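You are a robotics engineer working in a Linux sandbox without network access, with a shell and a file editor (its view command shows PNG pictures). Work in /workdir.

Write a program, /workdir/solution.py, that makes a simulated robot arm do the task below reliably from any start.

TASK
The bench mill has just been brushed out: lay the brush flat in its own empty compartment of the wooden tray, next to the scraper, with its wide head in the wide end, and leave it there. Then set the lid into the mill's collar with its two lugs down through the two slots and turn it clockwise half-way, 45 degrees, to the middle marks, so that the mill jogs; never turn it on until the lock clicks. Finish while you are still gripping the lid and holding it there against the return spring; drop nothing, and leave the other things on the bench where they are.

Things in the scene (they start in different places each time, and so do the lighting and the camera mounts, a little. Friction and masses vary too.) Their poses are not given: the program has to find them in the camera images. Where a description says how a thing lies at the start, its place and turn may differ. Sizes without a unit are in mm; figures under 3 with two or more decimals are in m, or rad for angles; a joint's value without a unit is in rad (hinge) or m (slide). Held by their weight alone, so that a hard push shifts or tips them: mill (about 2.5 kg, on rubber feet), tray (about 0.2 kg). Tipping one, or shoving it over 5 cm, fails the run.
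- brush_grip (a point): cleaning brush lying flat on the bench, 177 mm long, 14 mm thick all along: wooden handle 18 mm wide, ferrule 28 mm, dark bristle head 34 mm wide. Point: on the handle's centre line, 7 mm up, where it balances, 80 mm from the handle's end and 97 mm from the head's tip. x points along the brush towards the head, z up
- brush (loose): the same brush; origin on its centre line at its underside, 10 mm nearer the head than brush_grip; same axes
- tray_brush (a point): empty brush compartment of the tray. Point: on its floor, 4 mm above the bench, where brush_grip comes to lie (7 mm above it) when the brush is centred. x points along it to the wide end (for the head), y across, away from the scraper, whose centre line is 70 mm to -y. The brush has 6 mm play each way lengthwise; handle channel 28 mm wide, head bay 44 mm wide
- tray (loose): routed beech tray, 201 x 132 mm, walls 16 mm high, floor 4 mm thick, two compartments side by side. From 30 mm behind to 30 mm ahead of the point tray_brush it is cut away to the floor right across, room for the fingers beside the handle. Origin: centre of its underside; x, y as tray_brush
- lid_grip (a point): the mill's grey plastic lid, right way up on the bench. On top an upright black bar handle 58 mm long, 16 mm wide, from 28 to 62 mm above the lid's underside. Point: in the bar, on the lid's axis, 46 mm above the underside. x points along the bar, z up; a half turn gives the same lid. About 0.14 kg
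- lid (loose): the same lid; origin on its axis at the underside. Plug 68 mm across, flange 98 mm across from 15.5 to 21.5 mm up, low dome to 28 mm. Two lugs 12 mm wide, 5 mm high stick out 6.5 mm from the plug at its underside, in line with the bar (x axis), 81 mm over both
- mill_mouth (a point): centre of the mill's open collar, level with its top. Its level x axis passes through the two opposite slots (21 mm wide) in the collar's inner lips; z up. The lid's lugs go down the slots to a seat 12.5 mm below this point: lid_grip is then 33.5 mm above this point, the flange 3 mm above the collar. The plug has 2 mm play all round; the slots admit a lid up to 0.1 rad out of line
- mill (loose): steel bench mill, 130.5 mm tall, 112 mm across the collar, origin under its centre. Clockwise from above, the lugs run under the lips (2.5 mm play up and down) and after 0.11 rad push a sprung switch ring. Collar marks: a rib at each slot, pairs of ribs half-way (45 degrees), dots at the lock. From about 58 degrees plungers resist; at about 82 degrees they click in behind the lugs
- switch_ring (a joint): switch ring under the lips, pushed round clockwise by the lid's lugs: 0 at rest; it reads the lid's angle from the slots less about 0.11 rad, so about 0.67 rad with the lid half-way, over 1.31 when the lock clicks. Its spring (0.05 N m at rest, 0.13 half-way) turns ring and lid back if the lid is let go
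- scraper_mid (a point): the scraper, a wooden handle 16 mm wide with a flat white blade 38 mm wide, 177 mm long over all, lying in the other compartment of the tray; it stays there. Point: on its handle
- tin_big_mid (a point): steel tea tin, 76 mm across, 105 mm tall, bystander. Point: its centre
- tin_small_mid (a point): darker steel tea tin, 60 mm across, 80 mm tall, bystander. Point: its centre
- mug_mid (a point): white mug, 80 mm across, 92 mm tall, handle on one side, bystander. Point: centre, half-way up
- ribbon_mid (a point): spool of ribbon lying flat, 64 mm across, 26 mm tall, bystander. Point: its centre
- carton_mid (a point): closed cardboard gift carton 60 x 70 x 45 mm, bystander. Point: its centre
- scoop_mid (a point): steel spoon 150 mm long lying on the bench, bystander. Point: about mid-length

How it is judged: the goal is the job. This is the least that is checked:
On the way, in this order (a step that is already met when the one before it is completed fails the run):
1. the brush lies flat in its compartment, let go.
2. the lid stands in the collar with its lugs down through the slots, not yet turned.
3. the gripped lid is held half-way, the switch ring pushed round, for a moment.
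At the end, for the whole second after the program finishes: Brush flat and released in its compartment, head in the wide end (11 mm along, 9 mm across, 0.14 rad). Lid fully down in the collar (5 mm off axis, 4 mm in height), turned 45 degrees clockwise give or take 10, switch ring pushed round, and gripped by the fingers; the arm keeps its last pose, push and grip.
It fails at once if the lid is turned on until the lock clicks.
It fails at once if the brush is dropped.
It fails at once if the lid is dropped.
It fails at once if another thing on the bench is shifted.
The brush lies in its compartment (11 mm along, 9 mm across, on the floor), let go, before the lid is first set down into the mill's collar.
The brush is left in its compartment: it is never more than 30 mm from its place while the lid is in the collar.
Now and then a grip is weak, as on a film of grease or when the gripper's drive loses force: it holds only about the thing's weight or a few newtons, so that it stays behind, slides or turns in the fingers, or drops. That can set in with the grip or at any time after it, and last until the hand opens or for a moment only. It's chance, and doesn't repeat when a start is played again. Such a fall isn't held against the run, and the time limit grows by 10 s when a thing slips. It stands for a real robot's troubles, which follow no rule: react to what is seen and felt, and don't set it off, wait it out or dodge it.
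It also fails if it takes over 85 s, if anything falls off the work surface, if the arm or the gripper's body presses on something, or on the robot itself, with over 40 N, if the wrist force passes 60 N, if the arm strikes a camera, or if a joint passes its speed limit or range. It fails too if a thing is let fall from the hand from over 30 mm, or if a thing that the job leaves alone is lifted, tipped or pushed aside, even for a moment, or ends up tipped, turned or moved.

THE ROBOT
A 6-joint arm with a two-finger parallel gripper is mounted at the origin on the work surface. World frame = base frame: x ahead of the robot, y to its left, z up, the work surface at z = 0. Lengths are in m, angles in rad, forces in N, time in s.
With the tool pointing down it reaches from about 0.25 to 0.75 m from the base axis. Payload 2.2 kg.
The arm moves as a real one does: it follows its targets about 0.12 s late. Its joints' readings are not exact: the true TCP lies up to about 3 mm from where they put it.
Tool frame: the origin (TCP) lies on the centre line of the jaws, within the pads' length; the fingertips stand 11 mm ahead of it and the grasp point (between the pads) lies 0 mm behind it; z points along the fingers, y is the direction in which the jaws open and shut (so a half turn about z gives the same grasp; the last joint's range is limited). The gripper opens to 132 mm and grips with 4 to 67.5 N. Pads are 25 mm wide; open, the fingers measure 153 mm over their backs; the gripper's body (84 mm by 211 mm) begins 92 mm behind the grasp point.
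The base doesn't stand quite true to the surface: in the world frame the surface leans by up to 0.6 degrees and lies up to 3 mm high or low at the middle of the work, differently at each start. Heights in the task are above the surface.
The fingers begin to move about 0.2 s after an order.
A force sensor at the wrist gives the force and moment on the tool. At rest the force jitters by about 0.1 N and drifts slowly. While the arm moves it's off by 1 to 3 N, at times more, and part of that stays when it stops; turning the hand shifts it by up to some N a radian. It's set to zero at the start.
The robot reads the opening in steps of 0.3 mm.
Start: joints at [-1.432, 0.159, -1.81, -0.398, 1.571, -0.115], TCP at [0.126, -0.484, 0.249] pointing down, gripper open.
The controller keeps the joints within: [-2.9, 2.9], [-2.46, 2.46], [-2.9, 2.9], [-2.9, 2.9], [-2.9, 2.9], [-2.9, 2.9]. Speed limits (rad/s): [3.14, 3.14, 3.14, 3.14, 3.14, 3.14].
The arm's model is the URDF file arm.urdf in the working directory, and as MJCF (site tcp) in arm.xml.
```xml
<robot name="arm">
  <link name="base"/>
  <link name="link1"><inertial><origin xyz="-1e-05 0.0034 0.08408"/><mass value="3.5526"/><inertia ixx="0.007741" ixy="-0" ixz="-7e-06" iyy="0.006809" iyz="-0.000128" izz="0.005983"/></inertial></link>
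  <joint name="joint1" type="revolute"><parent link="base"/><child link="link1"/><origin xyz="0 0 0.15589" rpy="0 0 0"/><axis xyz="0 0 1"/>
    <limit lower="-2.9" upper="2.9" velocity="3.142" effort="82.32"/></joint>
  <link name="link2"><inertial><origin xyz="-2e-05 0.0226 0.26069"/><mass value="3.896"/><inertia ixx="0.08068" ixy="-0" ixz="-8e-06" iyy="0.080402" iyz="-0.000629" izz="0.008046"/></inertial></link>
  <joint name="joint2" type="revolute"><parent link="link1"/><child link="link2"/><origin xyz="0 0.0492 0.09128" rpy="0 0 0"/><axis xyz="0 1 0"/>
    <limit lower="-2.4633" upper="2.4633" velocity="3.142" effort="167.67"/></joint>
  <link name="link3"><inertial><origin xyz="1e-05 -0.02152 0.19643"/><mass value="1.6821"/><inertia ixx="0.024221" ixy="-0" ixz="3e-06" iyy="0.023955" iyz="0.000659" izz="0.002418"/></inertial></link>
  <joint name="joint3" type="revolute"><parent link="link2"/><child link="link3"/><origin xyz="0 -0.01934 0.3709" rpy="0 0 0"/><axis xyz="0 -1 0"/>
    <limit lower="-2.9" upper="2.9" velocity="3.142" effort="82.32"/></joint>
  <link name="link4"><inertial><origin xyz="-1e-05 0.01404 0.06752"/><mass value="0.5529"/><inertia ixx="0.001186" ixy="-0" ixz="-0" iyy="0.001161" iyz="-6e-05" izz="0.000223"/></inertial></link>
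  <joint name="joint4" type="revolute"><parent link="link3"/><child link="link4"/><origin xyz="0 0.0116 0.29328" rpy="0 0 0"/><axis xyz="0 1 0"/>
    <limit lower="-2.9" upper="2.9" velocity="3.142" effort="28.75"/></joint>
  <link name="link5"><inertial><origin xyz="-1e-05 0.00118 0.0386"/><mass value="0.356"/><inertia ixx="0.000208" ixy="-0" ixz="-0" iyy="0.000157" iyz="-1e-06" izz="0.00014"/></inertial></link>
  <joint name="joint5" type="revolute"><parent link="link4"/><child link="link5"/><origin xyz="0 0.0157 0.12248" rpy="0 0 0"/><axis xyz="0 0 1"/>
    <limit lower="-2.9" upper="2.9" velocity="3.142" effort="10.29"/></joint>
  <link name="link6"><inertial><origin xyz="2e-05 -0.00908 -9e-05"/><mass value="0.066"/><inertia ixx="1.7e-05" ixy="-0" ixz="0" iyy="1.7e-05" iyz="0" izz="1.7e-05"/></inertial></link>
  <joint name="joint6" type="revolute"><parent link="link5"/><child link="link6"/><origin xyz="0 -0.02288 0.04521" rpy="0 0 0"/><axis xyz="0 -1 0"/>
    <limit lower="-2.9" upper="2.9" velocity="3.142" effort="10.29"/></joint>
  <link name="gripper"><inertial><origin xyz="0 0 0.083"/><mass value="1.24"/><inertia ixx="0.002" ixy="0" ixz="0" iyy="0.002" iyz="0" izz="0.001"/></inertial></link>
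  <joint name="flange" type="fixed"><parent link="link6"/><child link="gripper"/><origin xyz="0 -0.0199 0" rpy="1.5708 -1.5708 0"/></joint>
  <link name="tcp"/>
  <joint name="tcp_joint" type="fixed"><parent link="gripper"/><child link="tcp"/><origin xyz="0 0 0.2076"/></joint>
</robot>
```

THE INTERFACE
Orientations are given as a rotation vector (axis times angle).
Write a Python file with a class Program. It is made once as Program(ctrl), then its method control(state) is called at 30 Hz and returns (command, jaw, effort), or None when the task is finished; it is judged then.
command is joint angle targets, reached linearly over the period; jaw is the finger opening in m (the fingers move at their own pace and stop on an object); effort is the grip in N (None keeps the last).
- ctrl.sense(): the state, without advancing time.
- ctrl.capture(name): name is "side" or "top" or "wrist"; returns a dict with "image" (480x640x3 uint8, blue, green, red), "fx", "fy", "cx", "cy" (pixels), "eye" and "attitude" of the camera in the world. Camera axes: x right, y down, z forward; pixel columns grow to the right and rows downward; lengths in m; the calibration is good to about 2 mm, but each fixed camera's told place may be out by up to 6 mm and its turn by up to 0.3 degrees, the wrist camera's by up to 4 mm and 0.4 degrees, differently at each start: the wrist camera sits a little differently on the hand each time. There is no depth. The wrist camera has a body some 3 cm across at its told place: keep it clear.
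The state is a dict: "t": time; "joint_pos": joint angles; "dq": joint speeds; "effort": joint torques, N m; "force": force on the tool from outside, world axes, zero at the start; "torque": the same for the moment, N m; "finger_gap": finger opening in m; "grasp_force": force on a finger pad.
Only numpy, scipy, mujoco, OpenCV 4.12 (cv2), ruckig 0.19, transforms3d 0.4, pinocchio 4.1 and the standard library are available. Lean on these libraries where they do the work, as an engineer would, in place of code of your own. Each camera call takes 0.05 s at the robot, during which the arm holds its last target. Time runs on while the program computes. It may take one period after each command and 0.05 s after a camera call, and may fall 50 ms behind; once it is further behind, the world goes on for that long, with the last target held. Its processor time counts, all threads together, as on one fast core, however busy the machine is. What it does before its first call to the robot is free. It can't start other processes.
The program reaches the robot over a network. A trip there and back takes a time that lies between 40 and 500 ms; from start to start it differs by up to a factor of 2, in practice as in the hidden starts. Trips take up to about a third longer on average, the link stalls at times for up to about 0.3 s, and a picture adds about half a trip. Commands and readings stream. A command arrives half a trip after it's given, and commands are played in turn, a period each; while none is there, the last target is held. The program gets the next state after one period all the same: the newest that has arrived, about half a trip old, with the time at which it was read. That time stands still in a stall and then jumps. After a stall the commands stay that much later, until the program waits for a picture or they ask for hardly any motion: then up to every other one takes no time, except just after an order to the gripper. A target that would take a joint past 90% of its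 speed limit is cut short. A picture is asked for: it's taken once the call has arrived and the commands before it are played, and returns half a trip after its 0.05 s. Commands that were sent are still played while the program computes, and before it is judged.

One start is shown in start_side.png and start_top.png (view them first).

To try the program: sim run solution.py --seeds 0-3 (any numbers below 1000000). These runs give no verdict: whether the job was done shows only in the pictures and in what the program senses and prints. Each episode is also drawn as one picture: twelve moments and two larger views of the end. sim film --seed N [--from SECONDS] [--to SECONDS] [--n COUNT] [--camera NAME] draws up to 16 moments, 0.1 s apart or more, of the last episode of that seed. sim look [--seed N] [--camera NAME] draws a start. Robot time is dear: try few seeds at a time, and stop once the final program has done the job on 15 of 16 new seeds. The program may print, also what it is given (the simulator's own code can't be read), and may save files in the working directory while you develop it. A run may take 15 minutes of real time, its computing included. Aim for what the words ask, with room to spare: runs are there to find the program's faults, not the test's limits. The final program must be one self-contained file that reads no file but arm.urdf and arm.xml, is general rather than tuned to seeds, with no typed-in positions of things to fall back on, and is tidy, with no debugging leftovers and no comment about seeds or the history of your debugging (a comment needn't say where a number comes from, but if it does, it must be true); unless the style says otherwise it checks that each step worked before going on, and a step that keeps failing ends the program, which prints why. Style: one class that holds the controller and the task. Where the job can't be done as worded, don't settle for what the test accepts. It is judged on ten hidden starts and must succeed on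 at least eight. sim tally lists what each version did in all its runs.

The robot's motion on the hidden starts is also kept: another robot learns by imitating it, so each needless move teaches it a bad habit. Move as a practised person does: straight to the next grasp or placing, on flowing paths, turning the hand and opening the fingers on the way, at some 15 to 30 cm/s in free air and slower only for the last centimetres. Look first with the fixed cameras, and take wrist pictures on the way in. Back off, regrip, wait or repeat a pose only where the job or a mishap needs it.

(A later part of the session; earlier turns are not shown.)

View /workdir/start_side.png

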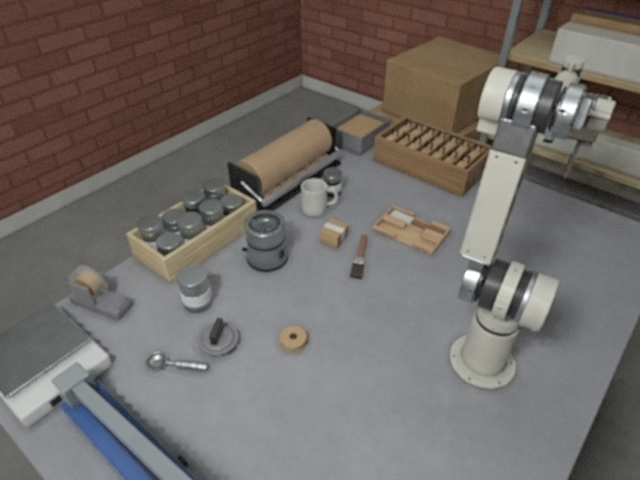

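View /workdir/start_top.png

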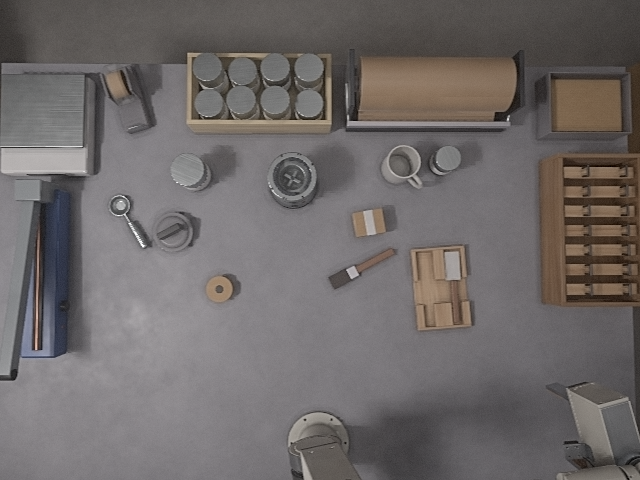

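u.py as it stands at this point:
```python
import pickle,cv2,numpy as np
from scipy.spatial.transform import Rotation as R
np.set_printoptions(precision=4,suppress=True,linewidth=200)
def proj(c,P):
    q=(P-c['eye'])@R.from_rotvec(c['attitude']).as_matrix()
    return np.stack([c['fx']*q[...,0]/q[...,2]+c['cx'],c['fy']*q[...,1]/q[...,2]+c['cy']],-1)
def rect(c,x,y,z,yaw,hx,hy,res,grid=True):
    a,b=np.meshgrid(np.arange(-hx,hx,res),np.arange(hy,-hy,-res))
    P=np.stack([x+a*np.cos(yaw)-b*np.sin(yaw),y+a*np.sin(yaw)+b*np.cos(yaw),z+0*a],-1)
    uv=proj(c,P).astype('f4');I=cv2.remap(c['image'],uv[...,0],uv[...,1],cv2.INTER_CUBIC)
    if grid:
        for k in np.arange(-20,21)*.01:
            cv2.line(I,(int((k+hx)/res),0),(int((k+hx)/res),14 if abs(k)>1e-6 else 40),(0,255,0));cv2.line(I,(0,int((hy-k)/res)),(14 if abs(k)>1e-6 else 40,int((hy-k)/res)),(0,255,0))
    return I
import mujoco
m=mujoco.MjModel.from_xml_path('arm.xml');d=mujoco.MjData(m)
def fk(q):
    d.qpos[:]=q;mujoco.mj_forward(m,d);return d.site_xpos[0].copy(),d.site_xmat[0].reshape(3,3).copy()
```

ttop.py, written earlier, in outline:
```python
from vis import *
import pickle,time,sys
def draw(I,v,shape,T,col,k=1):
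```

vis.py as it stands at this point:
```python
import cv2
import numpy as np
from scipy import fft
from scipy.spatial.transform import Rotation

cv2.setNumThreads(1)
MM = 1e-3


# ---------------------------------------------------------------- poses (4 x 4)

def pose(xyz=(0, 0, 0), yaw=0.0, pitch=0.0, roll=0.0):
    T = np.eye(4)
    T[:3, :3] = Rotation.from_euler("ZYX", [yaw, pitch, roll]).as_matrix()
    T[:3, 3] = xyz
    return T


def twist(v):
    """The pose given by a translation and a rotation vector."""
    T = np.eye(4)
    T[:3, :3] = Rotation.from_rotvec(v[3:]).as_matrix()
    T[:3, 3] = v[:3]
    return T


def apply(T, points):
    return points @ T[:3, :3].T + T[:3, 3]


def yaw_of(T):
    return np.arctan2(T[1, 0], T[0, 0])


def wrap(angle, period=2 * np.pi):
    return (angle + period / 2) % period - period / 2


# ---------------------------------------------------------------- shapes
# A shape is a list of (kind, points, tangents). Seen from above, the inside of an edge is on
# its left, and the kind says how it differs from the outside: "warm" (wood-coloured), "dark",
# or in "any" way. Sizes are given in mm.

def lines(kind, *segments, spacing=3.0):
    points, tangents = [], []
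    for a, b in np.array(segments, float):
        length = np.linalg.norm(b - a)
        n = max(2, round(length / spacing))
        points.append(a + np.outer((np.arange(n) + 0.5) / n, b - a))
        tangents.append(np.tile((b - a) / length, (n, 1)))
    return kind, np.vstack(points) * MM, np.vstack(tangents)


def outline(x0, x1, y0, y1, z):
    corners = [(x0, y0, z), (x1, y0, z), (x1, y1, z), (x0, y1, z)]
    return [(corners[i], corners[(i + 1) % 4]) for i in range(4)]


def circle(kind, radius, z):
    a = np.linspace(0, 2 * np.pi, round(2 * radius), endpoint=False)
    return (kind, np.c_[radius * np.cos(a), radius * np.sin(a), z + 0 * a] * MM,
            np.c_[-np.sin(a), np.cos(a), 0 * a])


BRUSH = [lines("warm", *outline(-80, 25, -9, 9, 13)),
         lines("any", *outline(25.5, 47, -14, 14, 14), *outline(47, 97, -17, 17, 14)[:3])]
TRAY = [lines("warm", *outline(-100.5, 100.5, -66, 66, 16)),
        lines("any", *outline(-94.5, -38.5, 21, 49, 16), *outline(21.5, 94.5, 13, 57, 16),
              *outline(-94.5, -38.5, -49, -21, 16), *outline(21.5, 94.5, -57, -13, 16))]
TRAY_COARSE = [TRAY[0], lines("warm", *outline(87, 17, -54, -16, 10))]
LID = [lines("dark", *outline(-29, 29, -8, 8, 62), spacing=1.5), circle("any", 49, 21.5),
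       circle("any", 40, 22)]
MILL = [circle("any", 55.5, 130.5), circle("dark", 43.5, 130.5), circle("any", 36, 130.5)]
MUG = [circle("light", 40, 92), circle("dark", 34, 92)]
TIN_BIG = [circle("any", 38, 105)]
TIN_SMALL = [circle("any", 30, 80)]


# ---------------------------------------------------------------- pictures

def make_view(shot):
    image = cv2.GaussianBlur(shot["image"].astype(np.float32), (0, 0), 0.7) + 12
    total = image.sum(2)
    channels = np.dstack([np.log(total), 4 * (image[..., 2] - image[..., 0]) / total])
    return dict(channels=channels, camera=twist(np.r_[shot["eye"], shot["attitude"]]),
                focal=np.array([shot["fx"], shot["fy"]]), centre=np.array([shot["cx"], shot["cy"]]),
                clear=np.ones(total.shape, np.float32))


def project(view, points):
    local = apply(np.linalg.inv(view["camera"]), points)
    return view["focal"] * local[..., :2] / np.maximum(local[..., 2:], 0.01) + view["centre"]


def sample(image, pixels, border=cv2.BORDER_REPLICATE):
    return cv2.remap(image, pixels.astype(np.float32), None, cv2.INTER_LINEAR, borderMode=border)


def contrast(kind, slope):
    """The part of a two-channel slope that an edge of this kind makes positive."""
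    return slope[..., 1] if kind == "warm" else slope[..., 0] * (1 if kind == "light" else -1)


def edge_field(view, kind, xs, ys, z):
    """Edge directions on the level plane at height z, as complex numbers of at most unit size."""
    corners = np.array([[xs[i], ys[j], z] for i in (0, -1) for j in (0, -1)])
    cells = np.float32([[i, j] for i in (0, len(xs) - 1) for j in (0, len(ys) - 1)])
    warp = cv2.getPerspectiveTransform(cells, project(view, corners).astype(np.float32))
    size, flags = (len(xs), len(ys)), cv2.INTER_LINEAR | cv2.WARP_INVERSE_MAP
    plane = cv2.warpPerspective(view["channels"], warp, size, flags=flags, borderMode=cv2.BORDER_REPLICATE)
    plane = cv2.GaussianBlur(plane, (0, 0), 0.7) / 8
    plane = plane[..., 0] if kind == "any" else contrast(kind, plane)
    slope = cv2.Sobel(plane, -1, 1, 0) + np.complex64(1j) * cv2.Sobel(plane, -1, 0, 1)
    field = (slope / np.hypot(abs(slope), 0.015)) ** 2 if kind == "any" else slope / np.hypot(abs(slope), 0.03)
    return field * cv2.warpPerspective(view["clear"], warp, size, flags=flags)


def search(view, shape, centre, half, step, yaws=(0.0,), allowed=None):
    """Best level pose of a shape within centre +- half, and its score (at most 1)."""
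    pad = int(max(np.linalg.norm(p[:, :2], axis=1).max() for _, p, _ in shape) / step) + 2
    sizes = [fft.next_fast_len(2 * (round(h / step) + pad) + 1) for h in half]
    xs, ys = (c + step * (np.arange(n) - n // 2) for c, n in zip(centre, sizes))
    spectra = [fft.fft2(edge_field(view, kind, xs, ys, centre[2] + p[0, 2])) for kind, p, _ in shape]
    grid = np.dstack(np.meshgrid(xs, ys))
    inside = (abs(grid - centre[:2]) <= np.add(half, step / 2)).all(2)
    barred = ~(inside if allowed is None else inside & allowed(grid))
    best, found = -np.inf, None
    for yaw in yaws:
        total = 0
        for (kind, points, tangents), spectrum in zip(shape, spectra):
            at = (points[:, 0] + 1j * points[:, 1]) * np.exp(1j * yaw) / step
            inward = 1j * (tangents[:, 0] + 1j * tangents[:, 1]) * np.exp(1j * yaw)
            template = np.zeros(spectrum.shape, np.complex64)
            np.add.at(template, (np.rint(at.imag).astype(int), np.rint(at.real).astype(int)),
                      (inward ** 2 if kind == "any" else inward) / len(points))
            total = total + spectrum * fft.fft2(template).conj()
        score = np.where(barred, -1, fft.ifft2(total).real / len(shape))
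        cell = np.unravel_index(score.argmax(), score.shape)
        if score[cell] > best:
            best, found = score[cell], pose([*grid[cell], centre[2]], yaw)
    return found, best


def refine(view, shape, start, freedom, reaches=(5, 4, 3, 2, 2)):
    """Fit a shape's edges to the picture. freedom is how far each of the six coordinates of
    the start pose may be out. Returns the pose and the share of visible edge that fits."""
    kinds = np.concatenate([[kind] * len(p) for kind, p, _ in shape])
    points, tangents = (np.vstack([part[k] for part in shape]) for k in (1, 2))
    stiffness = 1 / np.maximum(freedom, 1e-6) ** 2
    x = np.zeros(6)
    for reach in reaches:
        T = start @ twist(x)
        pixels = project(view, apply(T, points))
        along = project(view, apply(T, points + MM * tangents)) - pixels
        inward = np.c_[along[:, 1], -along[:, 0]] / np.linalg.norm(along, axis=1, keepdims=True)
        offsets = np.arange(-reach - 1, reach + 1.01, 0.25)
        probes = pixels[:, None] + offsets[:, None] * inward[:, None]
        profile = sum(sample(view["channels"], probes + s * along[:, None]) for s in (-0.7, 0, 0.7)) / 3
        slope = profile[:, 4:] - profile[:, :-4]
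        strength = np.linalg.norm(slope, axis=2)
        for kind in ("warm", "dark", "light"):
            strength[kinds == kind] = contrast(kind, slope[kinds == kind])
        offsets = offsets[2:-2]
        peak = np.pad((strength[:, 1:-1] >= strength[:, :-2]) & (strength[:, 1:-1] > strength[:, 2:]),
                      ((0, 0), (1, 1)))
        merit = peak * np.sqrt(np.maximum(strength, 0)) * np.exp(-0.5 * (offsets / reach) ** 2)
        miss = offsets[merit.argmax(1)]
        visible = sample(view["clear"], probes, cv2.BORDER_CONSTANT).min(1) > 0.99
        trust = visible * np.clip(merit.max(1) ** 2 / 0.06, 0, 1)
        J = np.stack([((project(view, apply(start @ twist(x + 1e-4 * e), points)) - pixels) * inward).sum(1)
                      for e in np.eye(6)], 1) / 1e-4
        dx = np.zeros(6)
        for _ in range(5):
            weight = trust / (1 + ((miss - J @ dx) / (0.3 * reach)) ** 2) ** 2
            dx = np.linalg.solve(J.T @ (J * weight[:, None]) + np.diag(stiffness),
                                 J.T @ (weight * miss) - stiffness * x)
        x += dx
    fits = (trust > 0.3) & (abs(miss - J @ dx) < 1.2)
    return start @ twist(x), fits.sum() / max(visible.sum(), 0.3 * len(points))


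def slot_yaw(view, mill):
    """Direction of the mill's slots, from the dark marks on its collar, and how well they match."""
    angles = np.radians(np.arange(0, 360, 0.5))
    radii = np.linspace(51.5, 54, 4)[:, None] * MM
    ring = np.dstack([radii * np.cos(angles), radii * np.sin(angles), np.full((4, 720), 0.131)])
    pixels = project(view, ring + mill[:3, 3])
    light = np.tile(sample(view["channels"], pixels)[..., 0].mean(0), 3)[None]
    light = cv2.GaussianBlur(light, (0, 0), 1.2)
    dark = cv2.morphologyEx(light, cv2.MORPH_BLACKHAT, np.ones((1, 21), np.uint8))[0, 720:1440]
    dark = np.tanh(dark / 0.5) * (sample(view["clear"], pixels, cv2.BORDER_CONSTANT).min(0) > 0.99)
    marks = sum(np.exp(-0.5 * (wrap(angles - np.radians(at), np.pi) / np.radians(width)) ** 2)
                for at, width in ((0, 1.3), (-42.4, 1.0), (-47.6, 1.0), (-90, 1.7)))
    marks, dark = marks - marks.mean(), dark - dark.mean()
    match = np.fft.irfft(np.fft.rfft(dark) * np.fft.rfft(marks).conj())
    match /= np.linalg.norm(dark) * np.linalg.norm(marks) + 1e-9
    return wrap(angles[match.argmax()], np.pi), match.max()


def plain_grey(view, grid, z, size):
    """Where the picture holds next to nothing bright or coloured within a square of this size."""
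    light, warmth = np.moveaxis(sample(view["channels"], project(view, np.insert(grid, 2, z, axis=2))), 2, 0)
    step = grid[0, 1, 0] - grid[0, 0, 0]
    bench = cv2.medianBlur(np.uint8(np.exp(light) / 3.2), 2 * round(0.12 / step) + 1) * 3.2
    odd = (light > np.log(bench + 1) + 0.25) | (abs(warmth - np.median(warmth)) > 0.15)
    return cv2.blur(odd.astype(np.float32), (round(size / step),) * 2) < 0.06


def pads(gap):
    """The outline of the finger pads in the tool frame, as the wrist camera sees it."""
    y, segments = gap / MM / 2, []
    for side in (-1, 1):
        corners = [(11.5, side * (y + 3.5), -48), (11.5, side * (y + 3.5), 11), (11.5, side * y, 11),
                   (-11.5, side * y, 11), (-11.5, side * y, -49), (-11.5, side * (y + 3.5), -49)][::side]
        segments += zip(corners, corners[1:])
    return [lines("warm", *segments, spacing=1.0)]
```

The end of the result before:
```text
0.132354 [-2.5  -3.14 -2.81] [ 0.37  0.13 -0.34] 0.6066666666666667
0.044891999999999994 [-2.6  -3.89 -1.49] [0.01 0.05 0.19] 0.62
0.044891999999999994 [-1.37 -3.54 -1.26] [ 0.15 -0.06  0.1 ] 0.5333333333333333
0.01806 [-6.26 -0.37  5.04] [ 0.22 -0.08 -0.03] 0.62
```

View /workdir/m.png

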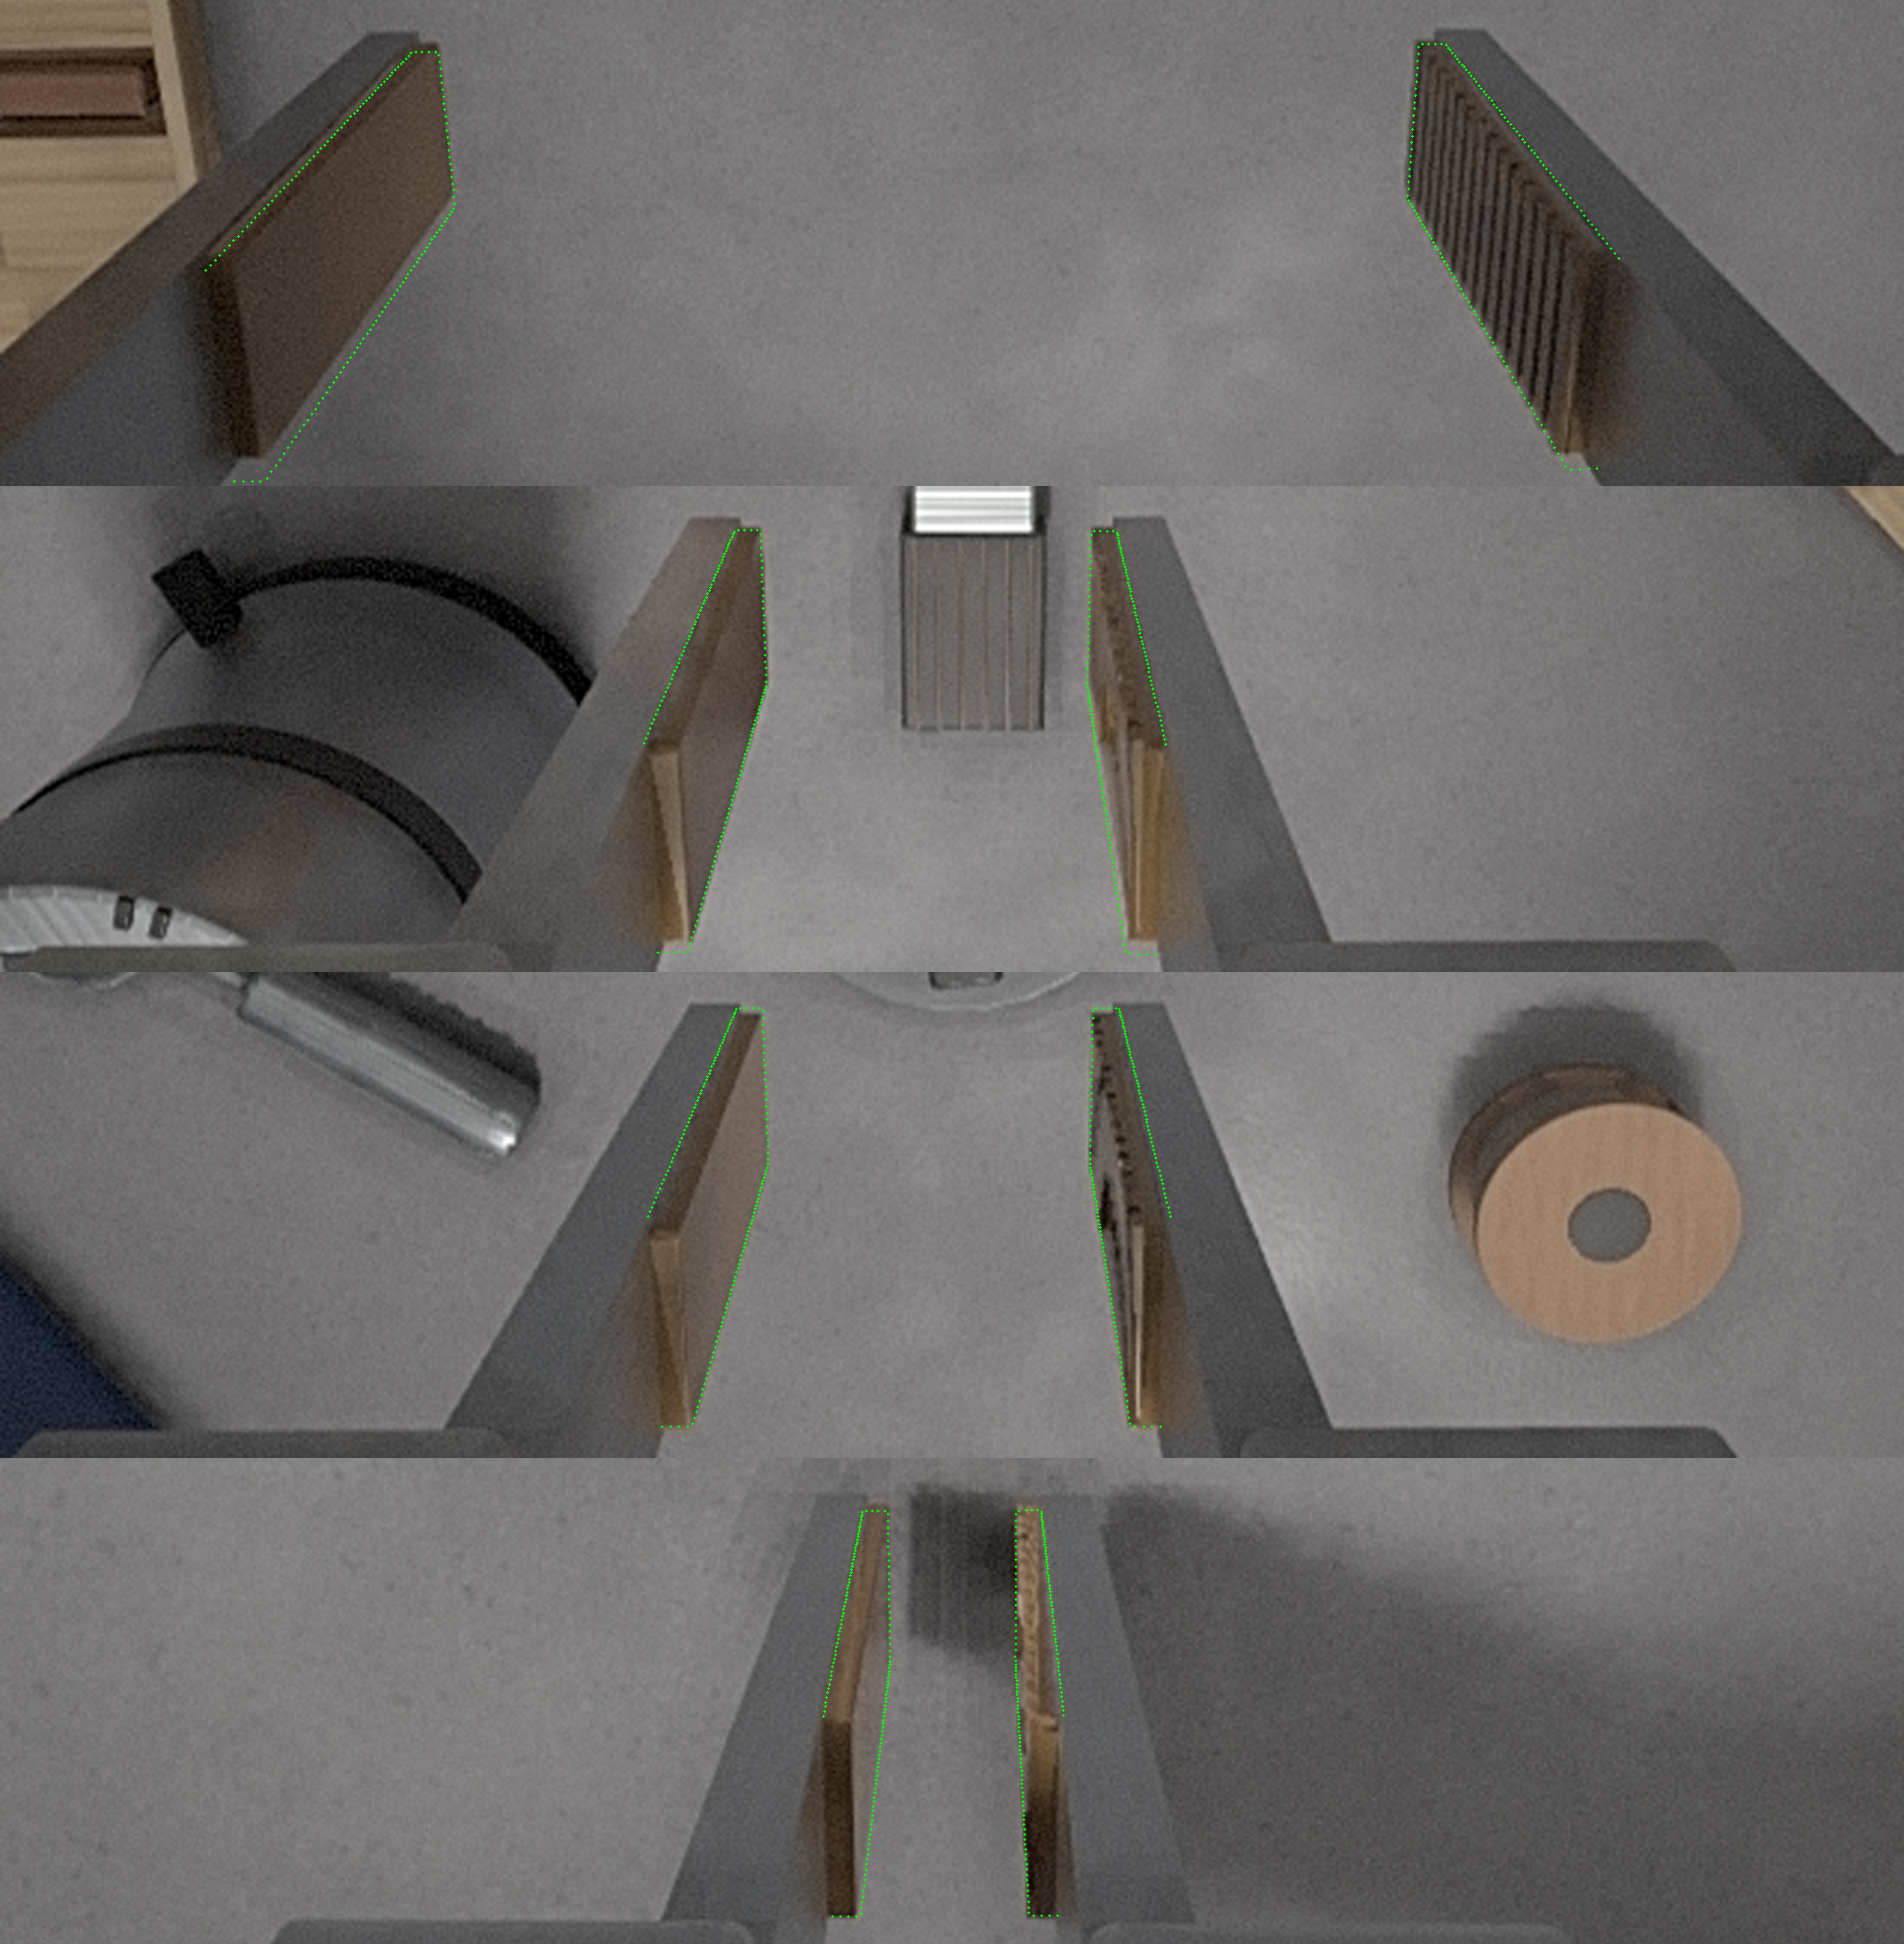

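```bash
cd /workdir; cp base.txt probe4.py; cat >> probe4.py <<'E'
    def goq(s,q,T):
        a=s.q.copy(); n=int(T*30)
        for i in range(1,n+1):
            u=i/n;u=u**3*(10-15*u+6*u*u); s.q=a+(q-a)*u; yield
    def task(s):
        yield from s.snap('w0')
        c=np.array([.407,-.276,.016]); k=0
        for yaw,pi,ro,dist,ox,oy in ((-2.9,0,0,.13,.02,0),(-2.2,.4,0,.16,0,.02),(-1.3,0,.4,.2,.05,-.03),(-.6,-.4,0,.13,0,0),(.27,0,0,.09,.02,0),(.27,0,0,.2,.06,.09),(1.0,0,-.4,.18,-.02,-.06),(1.7,.3,0,.14,.03,0)):
            M=down(yaw)@R.from_euler('yx',[pi,ro]).as_matrix(); p=c-M@np.array([ox,oy,dist])
            q0=s.q.copy(); q0[5]=-.6-yaw
            q=s.ik(p,M,q0); print(q)
            yield from s.goq(q,max(.9,abs(q-s.q).max()*.8)); yield from s.wait(.15); yield from s.snap(f't{k}'); k+=1
        for k,(yaw,p) in enumerate(((1.7,[.51,.11,.22]),(0,[.48,.15,.19]),(-1.7,[.51,.17,.25]))):
            q0=s.q.copy(); q0[5]=.2-yaw;q0[0]=.2
            q=s.ik(np.array(p),down(yaw),q0)
            if k==0: yield from s.go([.42,-.2,.25],1.7,.8)
            yield from s.goq(q,1.4); yield from s.wait(.15); yield from s.snap(f'm{k}')
        s.jaw=.04; yield from s.wait(.7); yield from s.snap('g40')
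OUT='d/p4.pkl'
E
sim run probe4.py --seeds 1; python3 -c "
import pickle,cv2,numpy as np
D=pickle.load(open('d/p4.pkl','rb'));I=[v['image'] for k,v in D.items() if k!='log'][1:]
cv2.imwrite('m.png',np.vstack([np.hstack(I[i:i+3]) for i in (0,3,6,9)]))"
```

View /workdir/m.png

```text
seed 1: ran (24.92 s)
  peaks (forces smoothed over 0.04 s; joint_speed as a share of its limit): {'wrist_N': 3.38, 'joint_speed': 0.74}
  printed:
    [-0.6798  0.3328 -1.9946 -0.7567  1.5708  2.2202]
    [-0.4033  0.3873 -1.8478 -0.5699  1.1815  1.8153]
    [-1.1255 -0.0871 -2.455  -0.8704  1.9644  0.1892]
    [-0.6863  0.6165 -1.3697 -0.0167  1.5372 -0.0795]
    [-0.7473  0.3709 -2.1377 -0.9378  1.5708 -1.0173]
    [-0.7123 -0.1073 -2.2132 -0.5351  1.5708 -0.9823]
    [-0.7019  0.1515 -2.3951 -1.3727  1.6217 -1.6916]
    [-0.8733  0.5056 -1.5992 -0.279   1.7305 -2.5938]
seed 1 drawn, picture: /workdir/pics/film_5_1.png
1 run
```

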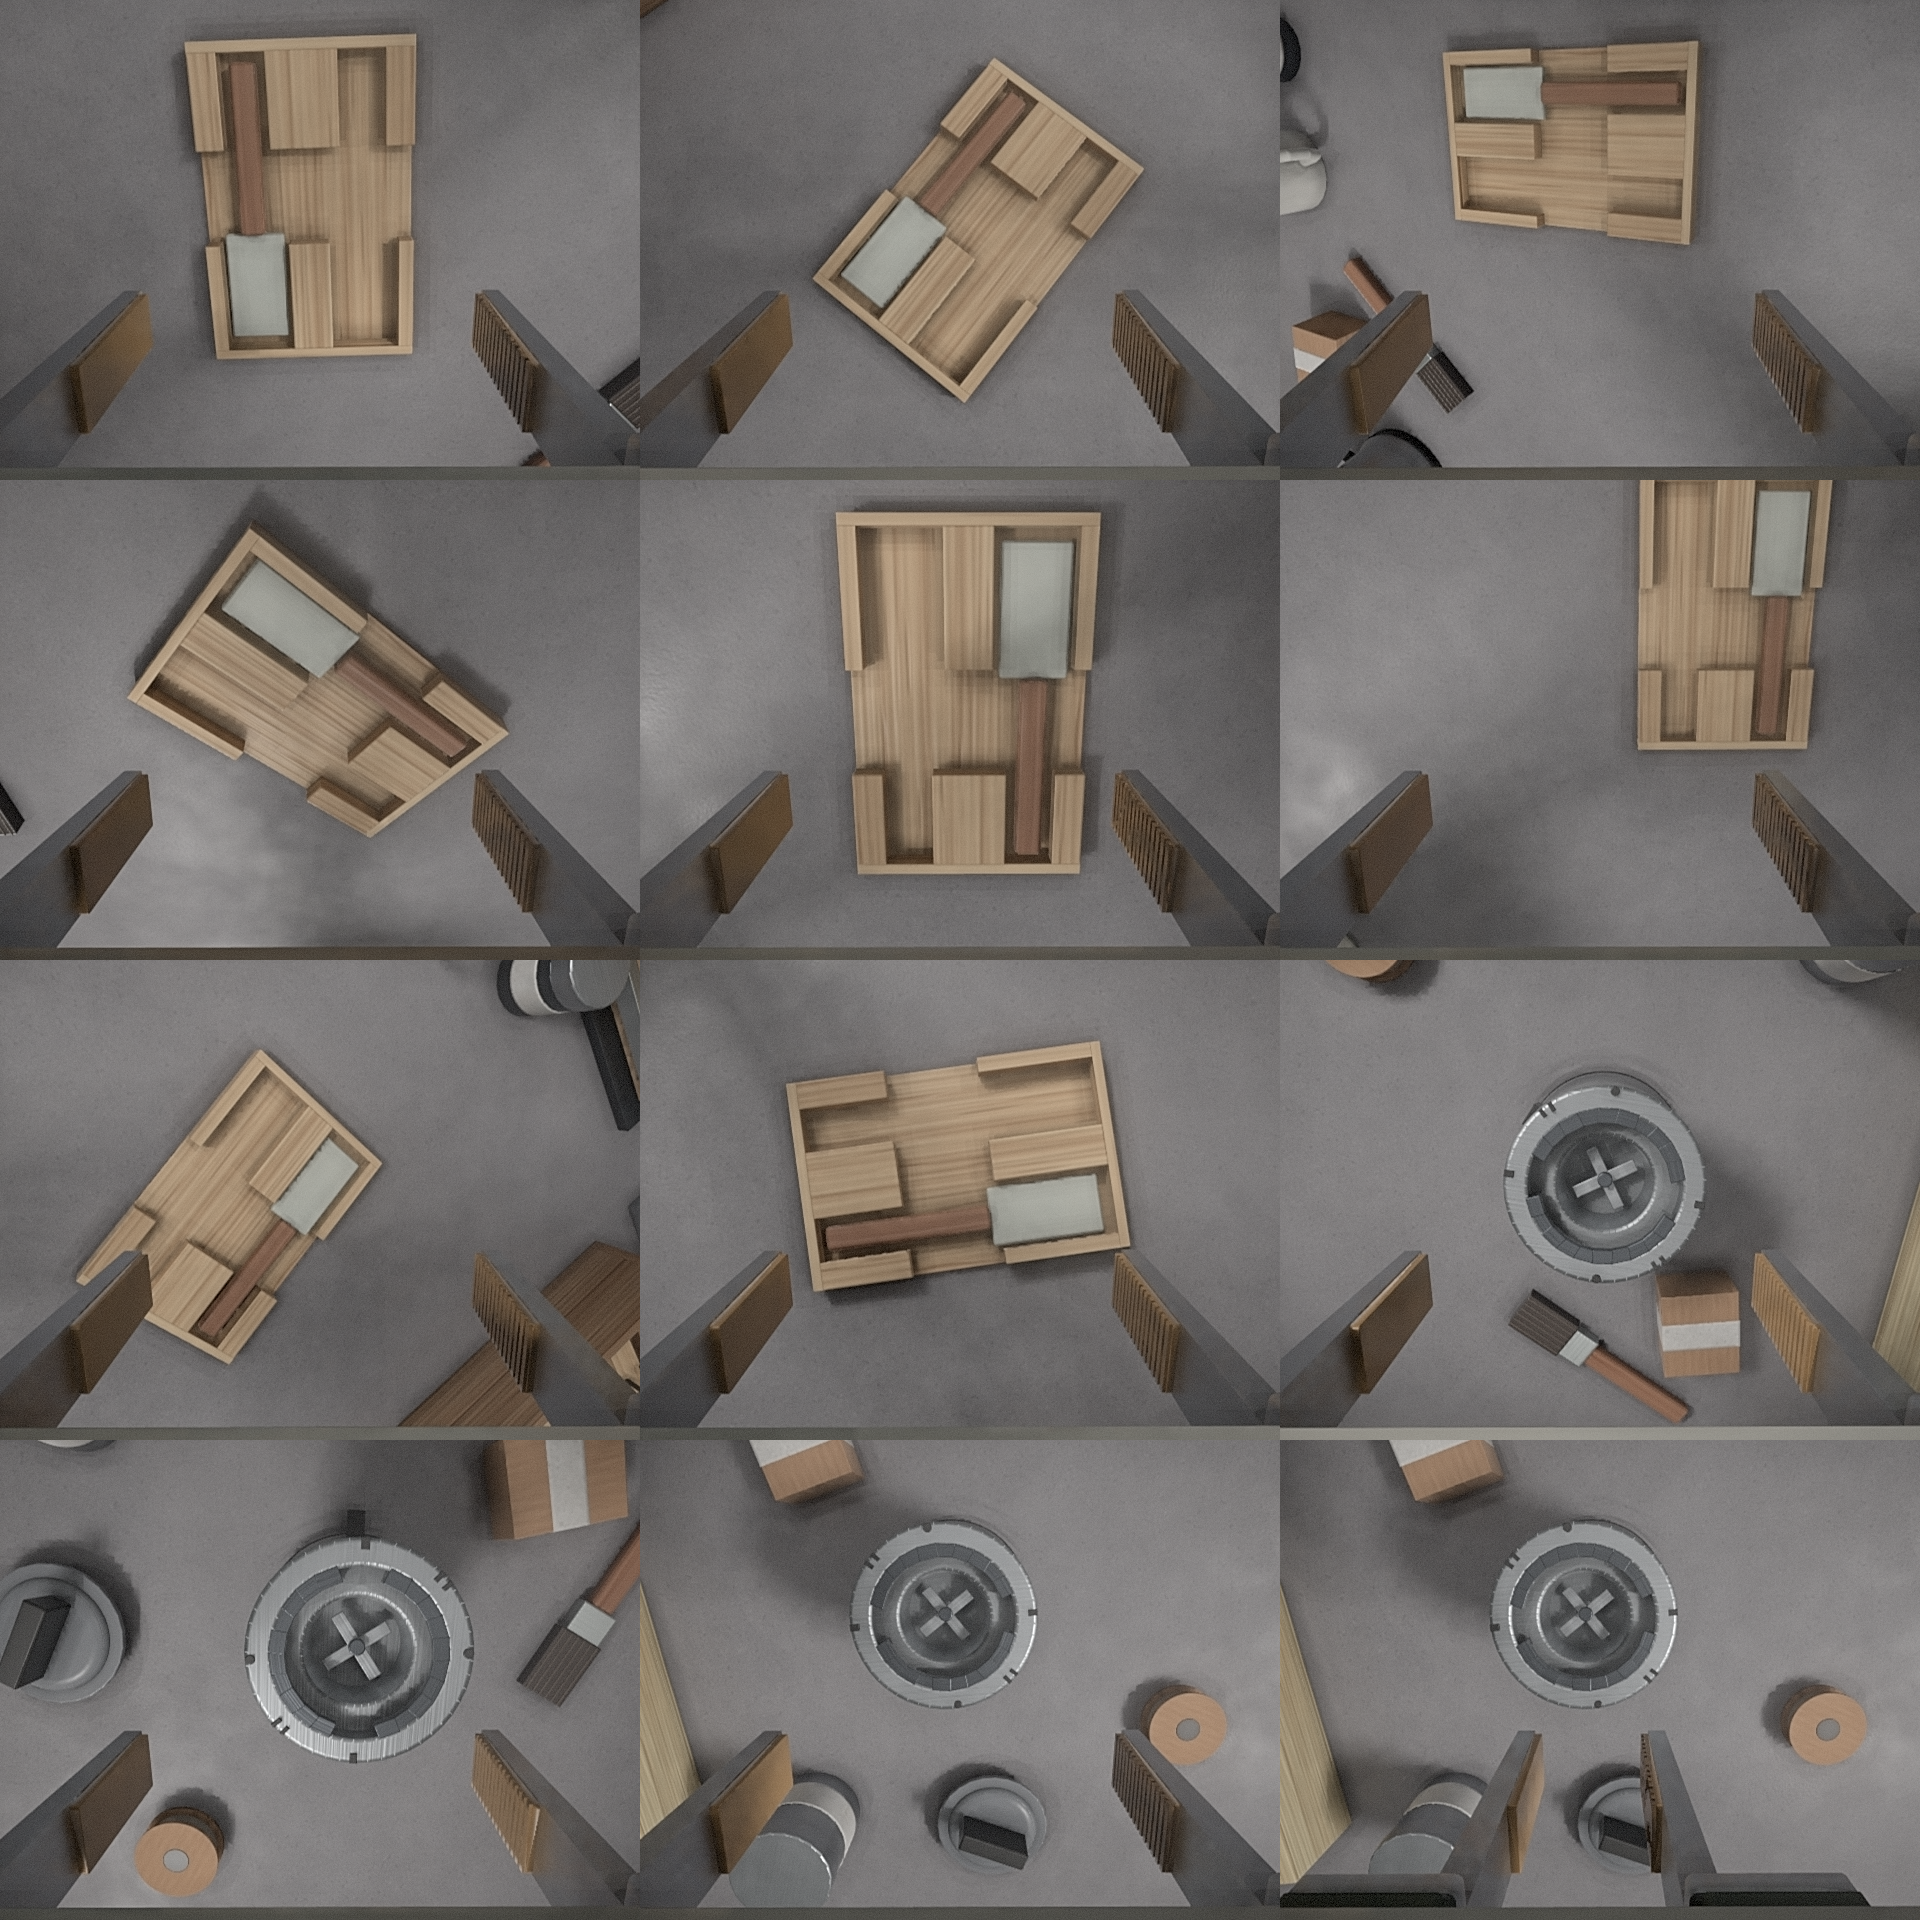

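```bash
cd /workdir; python3 - <<'E'
s=open('vis.py').read()
a=s.index('TRAY = [');b=s.index('LID = [')
s=s[:a]+'''TRAY_COARSE = [lines("warm", *outline(-100.5, 100.5, -66, 66, 16), *outline(87, 17, -54, -16, 16))]
TRAY = [lines("any", *outline(-100.5, -38.5, -66, 66, 16)[2:], *outline(-100.5, -38.5, -66, 66, 16)[:1],
              *outline(21.5, 100.5, -66, 66, 16)[:3]),
        lines("dark", *(edge for y in (-35, 35) for k in (0, 2, 3)
                        for edge in (outline(-94.5, -38.5, y - 14, y + 14, 16)[k],
                                     outline(94.5, 21.5, y + 22, y - 22, 16)[k])))]
'''+s[b:]
s=s.replace("    fits = (trust","    view['dbg']=(points,pixels+miss[:,None]*inward,inward,weight,miss-J@dx)\n    fits = (trust")
open('vis.py','w').write(s)
E
cat > ba.py <<'E'
from vis import *
from u import fk,pickle
from scipy.optimize import least_squares
np.set_printoptions(precision=2,suppress=True,linewidth=200)
D=pickle.load(open('d/p4.pkl','rb'));D1=pickle.load(open('d/p1.pkl','rb'))
MOUNT=twist(np.array([.0849,.0038,-.1877,-.2112,-.211,1.5605]))
def FK(q):
    p,M=fk(q);T=np.eye(4);T[:3,:3]=M;T[:3,3]=p;return T
obs=[]
for k in range(8):
    c=D[f't{k}'];v=make_view(c)
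    T,sc=search(v,TRAY,[.407,-.276,0],[.016,.016],.001,.27+np.radians(np.arange(-4,5,1.5)))
    T,f=refine(v,TRAY,T,[.003,.003,.005,.01,.01,.03]);q=c['st']['joint_pos']
    print(k,round(sc,2),round(f,2),T[:3,3]*1e3,np.degrees(Rotation.from_matrix(T[:3,:3]).as_euler('ZYX')),((FK(q)@MOUNT)[:3,3]-c['eye'])*1e3, np.median(abs(v['dbg'][4])).round(2))
    obs.append((q,v))
def res(x,nj):
    r=[]
    for q,v in obs:
        P,U,N,W,_=v['dbg'];C=FK(q+x[12:18])@MOUNT@twist(x[:6]);L=apply(np.linalg.inv(C)@pose([.407,-.276,0],.27)@twist(x[6:12]),P*(1+x[20]));n=L[:,:2]/L[:,2:]
        u=n*(1+x[18]+x[19]*(n**2).sum(1,keepdims=True))*v['focal']+v['centre'];r.append(((u-U)*N).sum(1)*np.sqrt(W))
    return np.r_[np.concatenate(r),x[12:18]*nj[0],x[18:20]*nj[1],x[20]*1e6]
for nj in ((1e6,1e6),(1e3,1e6),(1e3,1)):
    o=least_squares(res,np.zeros(21),args=(nj,),loss='soft_l1',f_scale=.5,x_scale=1e-3);x=o.x
    print(np.median(abs(o.fun)).round(3),o.cost.round(),'mount',(MOUNT@twist(x[:6]))[:3,3]*1e3-MOUNT[:3,3]*1e3,np.degrees(x[3:6]),'tray',x[6:9]*1e3,'dq',x[12:18]*1e3,'f,k',x[18:20]*100)
    pickle.dump(x,open(f'd/ba{nj[1]:.0f}.pkl','wb'))
E
python3 ba.py
```

```text
0 0.97 0.98 [ 410.56 -286.04    0.67] [15.67  0.34  0.14] [ 0.08  0.25 -0.23] 0.25
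1 0.98 0.99 [ 412.17 -283.73    1.18] [15.69  0.39  0.21] [ 0.11 -0.08  0.28] 0.25
2 0.95 0.96 [ 411.31 -278.64    1.4 ] [15.64  0.44  0.3 ] [-0.61  0.01  0.23] 0.26
3 0.8 0.97 [ 409.53 -278.75    2.73] [15.59  0.55  0.46] [ 1.    0.8  -0.77] 0.26
4 0.96 0.99 [ 405.63 -279.05    1.03] [15.67  0.95  0.11] [-0.91 -0.63  0.5 ] 0.23
5 0.79 0.95 [ 404.81 -278.41    0.52] [15.82  0.2   0.29] [ 0.21  0.33 -0.07] 0.29
6 0.86 0.91 [ 403.27 -281.84   -0.29] [15.63  0.67  0.22] [ 0.12 -0.04 -0.19] 0.25
7 0.96 0.9 [ 404.36 -284.78    1.01] [15.69  0.23  0.11] [-0.37 -0.89  0.41] 0.25
0.337 325.0 mount [2.87 1.28 0.86] [-0.16  0.44  0.35] tray [-0.85 -6.47  0.38] dq [-0. -0.  0. -0.  0. -0.] f,k [-0. -0.]
0.245 237.0 mount [3.41 1.63 1.31] [-0.25  0.37  0.34] tray [ 0.33 -7.41 -3.75] dq [ 0.   14.43  8.34  0.08  1.31  0.  ] f,k [-0. -0.]
0.247 233.0 mount [3.17 1.71 3.74] [-0.31  0.36  0.31] tray [ 0.38 -7.5  -2.49] dq [-0.   10.6   6.82 -0.08  1.37 -0.  ] f,k [-0.62 -0.74]
```

```bash
cd /workdir; python3 - <<'E'
s=open('ba.py').read()
s=s.replace("C=FK(q+x[12:18])@MOUNT@twist(x[:6])","C=FK(q+x[12:18])@np.linalg.inv(FK(q))@v['camera']@twist(x[:6])")
s=s.replace("return np.r_[np.concatenate(r),","r=np.concatenate(r);r=r/(1+r*r*4)**.25\n    return np.r_[r,").replace("loss='soft_l1',f_scale=.5,","")
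s=s.replace("((1e6,1e6),(1e3,1e6),(1e3,1))","((1e6,1e6),(1e3,1),(1e3,1e6))")
open('ba.py','w').write(s)
E
python3 ba.py | tail -3
cat > tcal2.py <<'E'
from vis import *
from u import fk,pickle
from ttop import draw
np.set_printoptions(precision=2,suppress=True,linewidth=200)
D=pickle.load(open('d/p4.pkl','rb'));x=pickle.load(open('d/ba1000000.pkl','rb'))
MOUNT=twist(np.array([.0849,.0038,-.1877,-.2112,-.211,1.5605]))@twist(x[:6])
c=D['t0'];v=make_view(c);v['camera']=MOUNT
I=np.mean([D[f't{k}']['image'] for k in (0,1,3,4,5,7)],0).astype('u1');g=c['st']['finger_gap']
out=[]
for I,g in ((I,g),(D['g40']['image'],D['g40']['st']['finger_gap'])):
  row=[]
  for s in (-1,1):
    X,Z=np.meshgrid(np.arange(-.02,.02,.0001),np.arange(.02,-.06,-.0001));P=np.dstack([X,0*X+s*g/2,Z])
    J=sample(I,project(v,P)); J=cv2.convertScaleAbs(J,alpha=1.6)
    for xx in (-.0125,.0125): cv2.line(J,(round((xx+.02)*1e4),0),(round((xx+.02)*1e4),800),(0,255,0))
    for zz in (.011,-.049): cv2.line(J,(0,round((.02-zz)*1e4)),(400,round((.02-zz)*1e4)),(0,255,0))
    row.append(J)
    Y,Z=np.meshgrid(np.arange(-.01,.03,.0001),np.arange(.02,-.06,-.0001));P=np.dstack([0*Y+.0125,s*(g/2+Y),Z])
    J=sample(I,project(v,P)); J=cv2.convertScaleAbs(J,alpha=1.6)
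    for xx in (0,.0035,.01): cv2.line(J,(round((xx+.01)*1e4),0),(round((xx+.01)*1e4),800),(0,255,0))
    for zz in (.011,-.049): cv2.line(J,(0,round((.02-zz)*1e4)),(400,round((.02-zz)*1e4)),(0,255,0))
    row.append(J)
  out.append(np.hstack(row))
cv2.imwrite('m.png',np.vstack(out))
E
python3 tcal2.py
```

View /workdir/m.png

```text
0.229 150.0 mount [-0.26  3.03 -0.26] [0.33 0.17 0.21] tray [-0.77 -6.43  0.79] dq [-0. -0.  0. -0.  0. -0.] f,k [-0. -0.]
0.203 83.0 mount [0.62 3.84 1.91] [0.16 0.01 0.27] tray [ 1.08 -8.16  0.78] dq [ 0.    0.31  2.   -3.41  1.53 -0.03] f,k [-0.2   0.03]
0.202 84.0 mount [0.73 3.88 1.3 ] [0.16 0.   0.28] tray [ 1.1  -8.16  0.69] dq [ 0.    0.45  1.99 -3.53  1.56 -0.03] f,k [-0.  0.]
```

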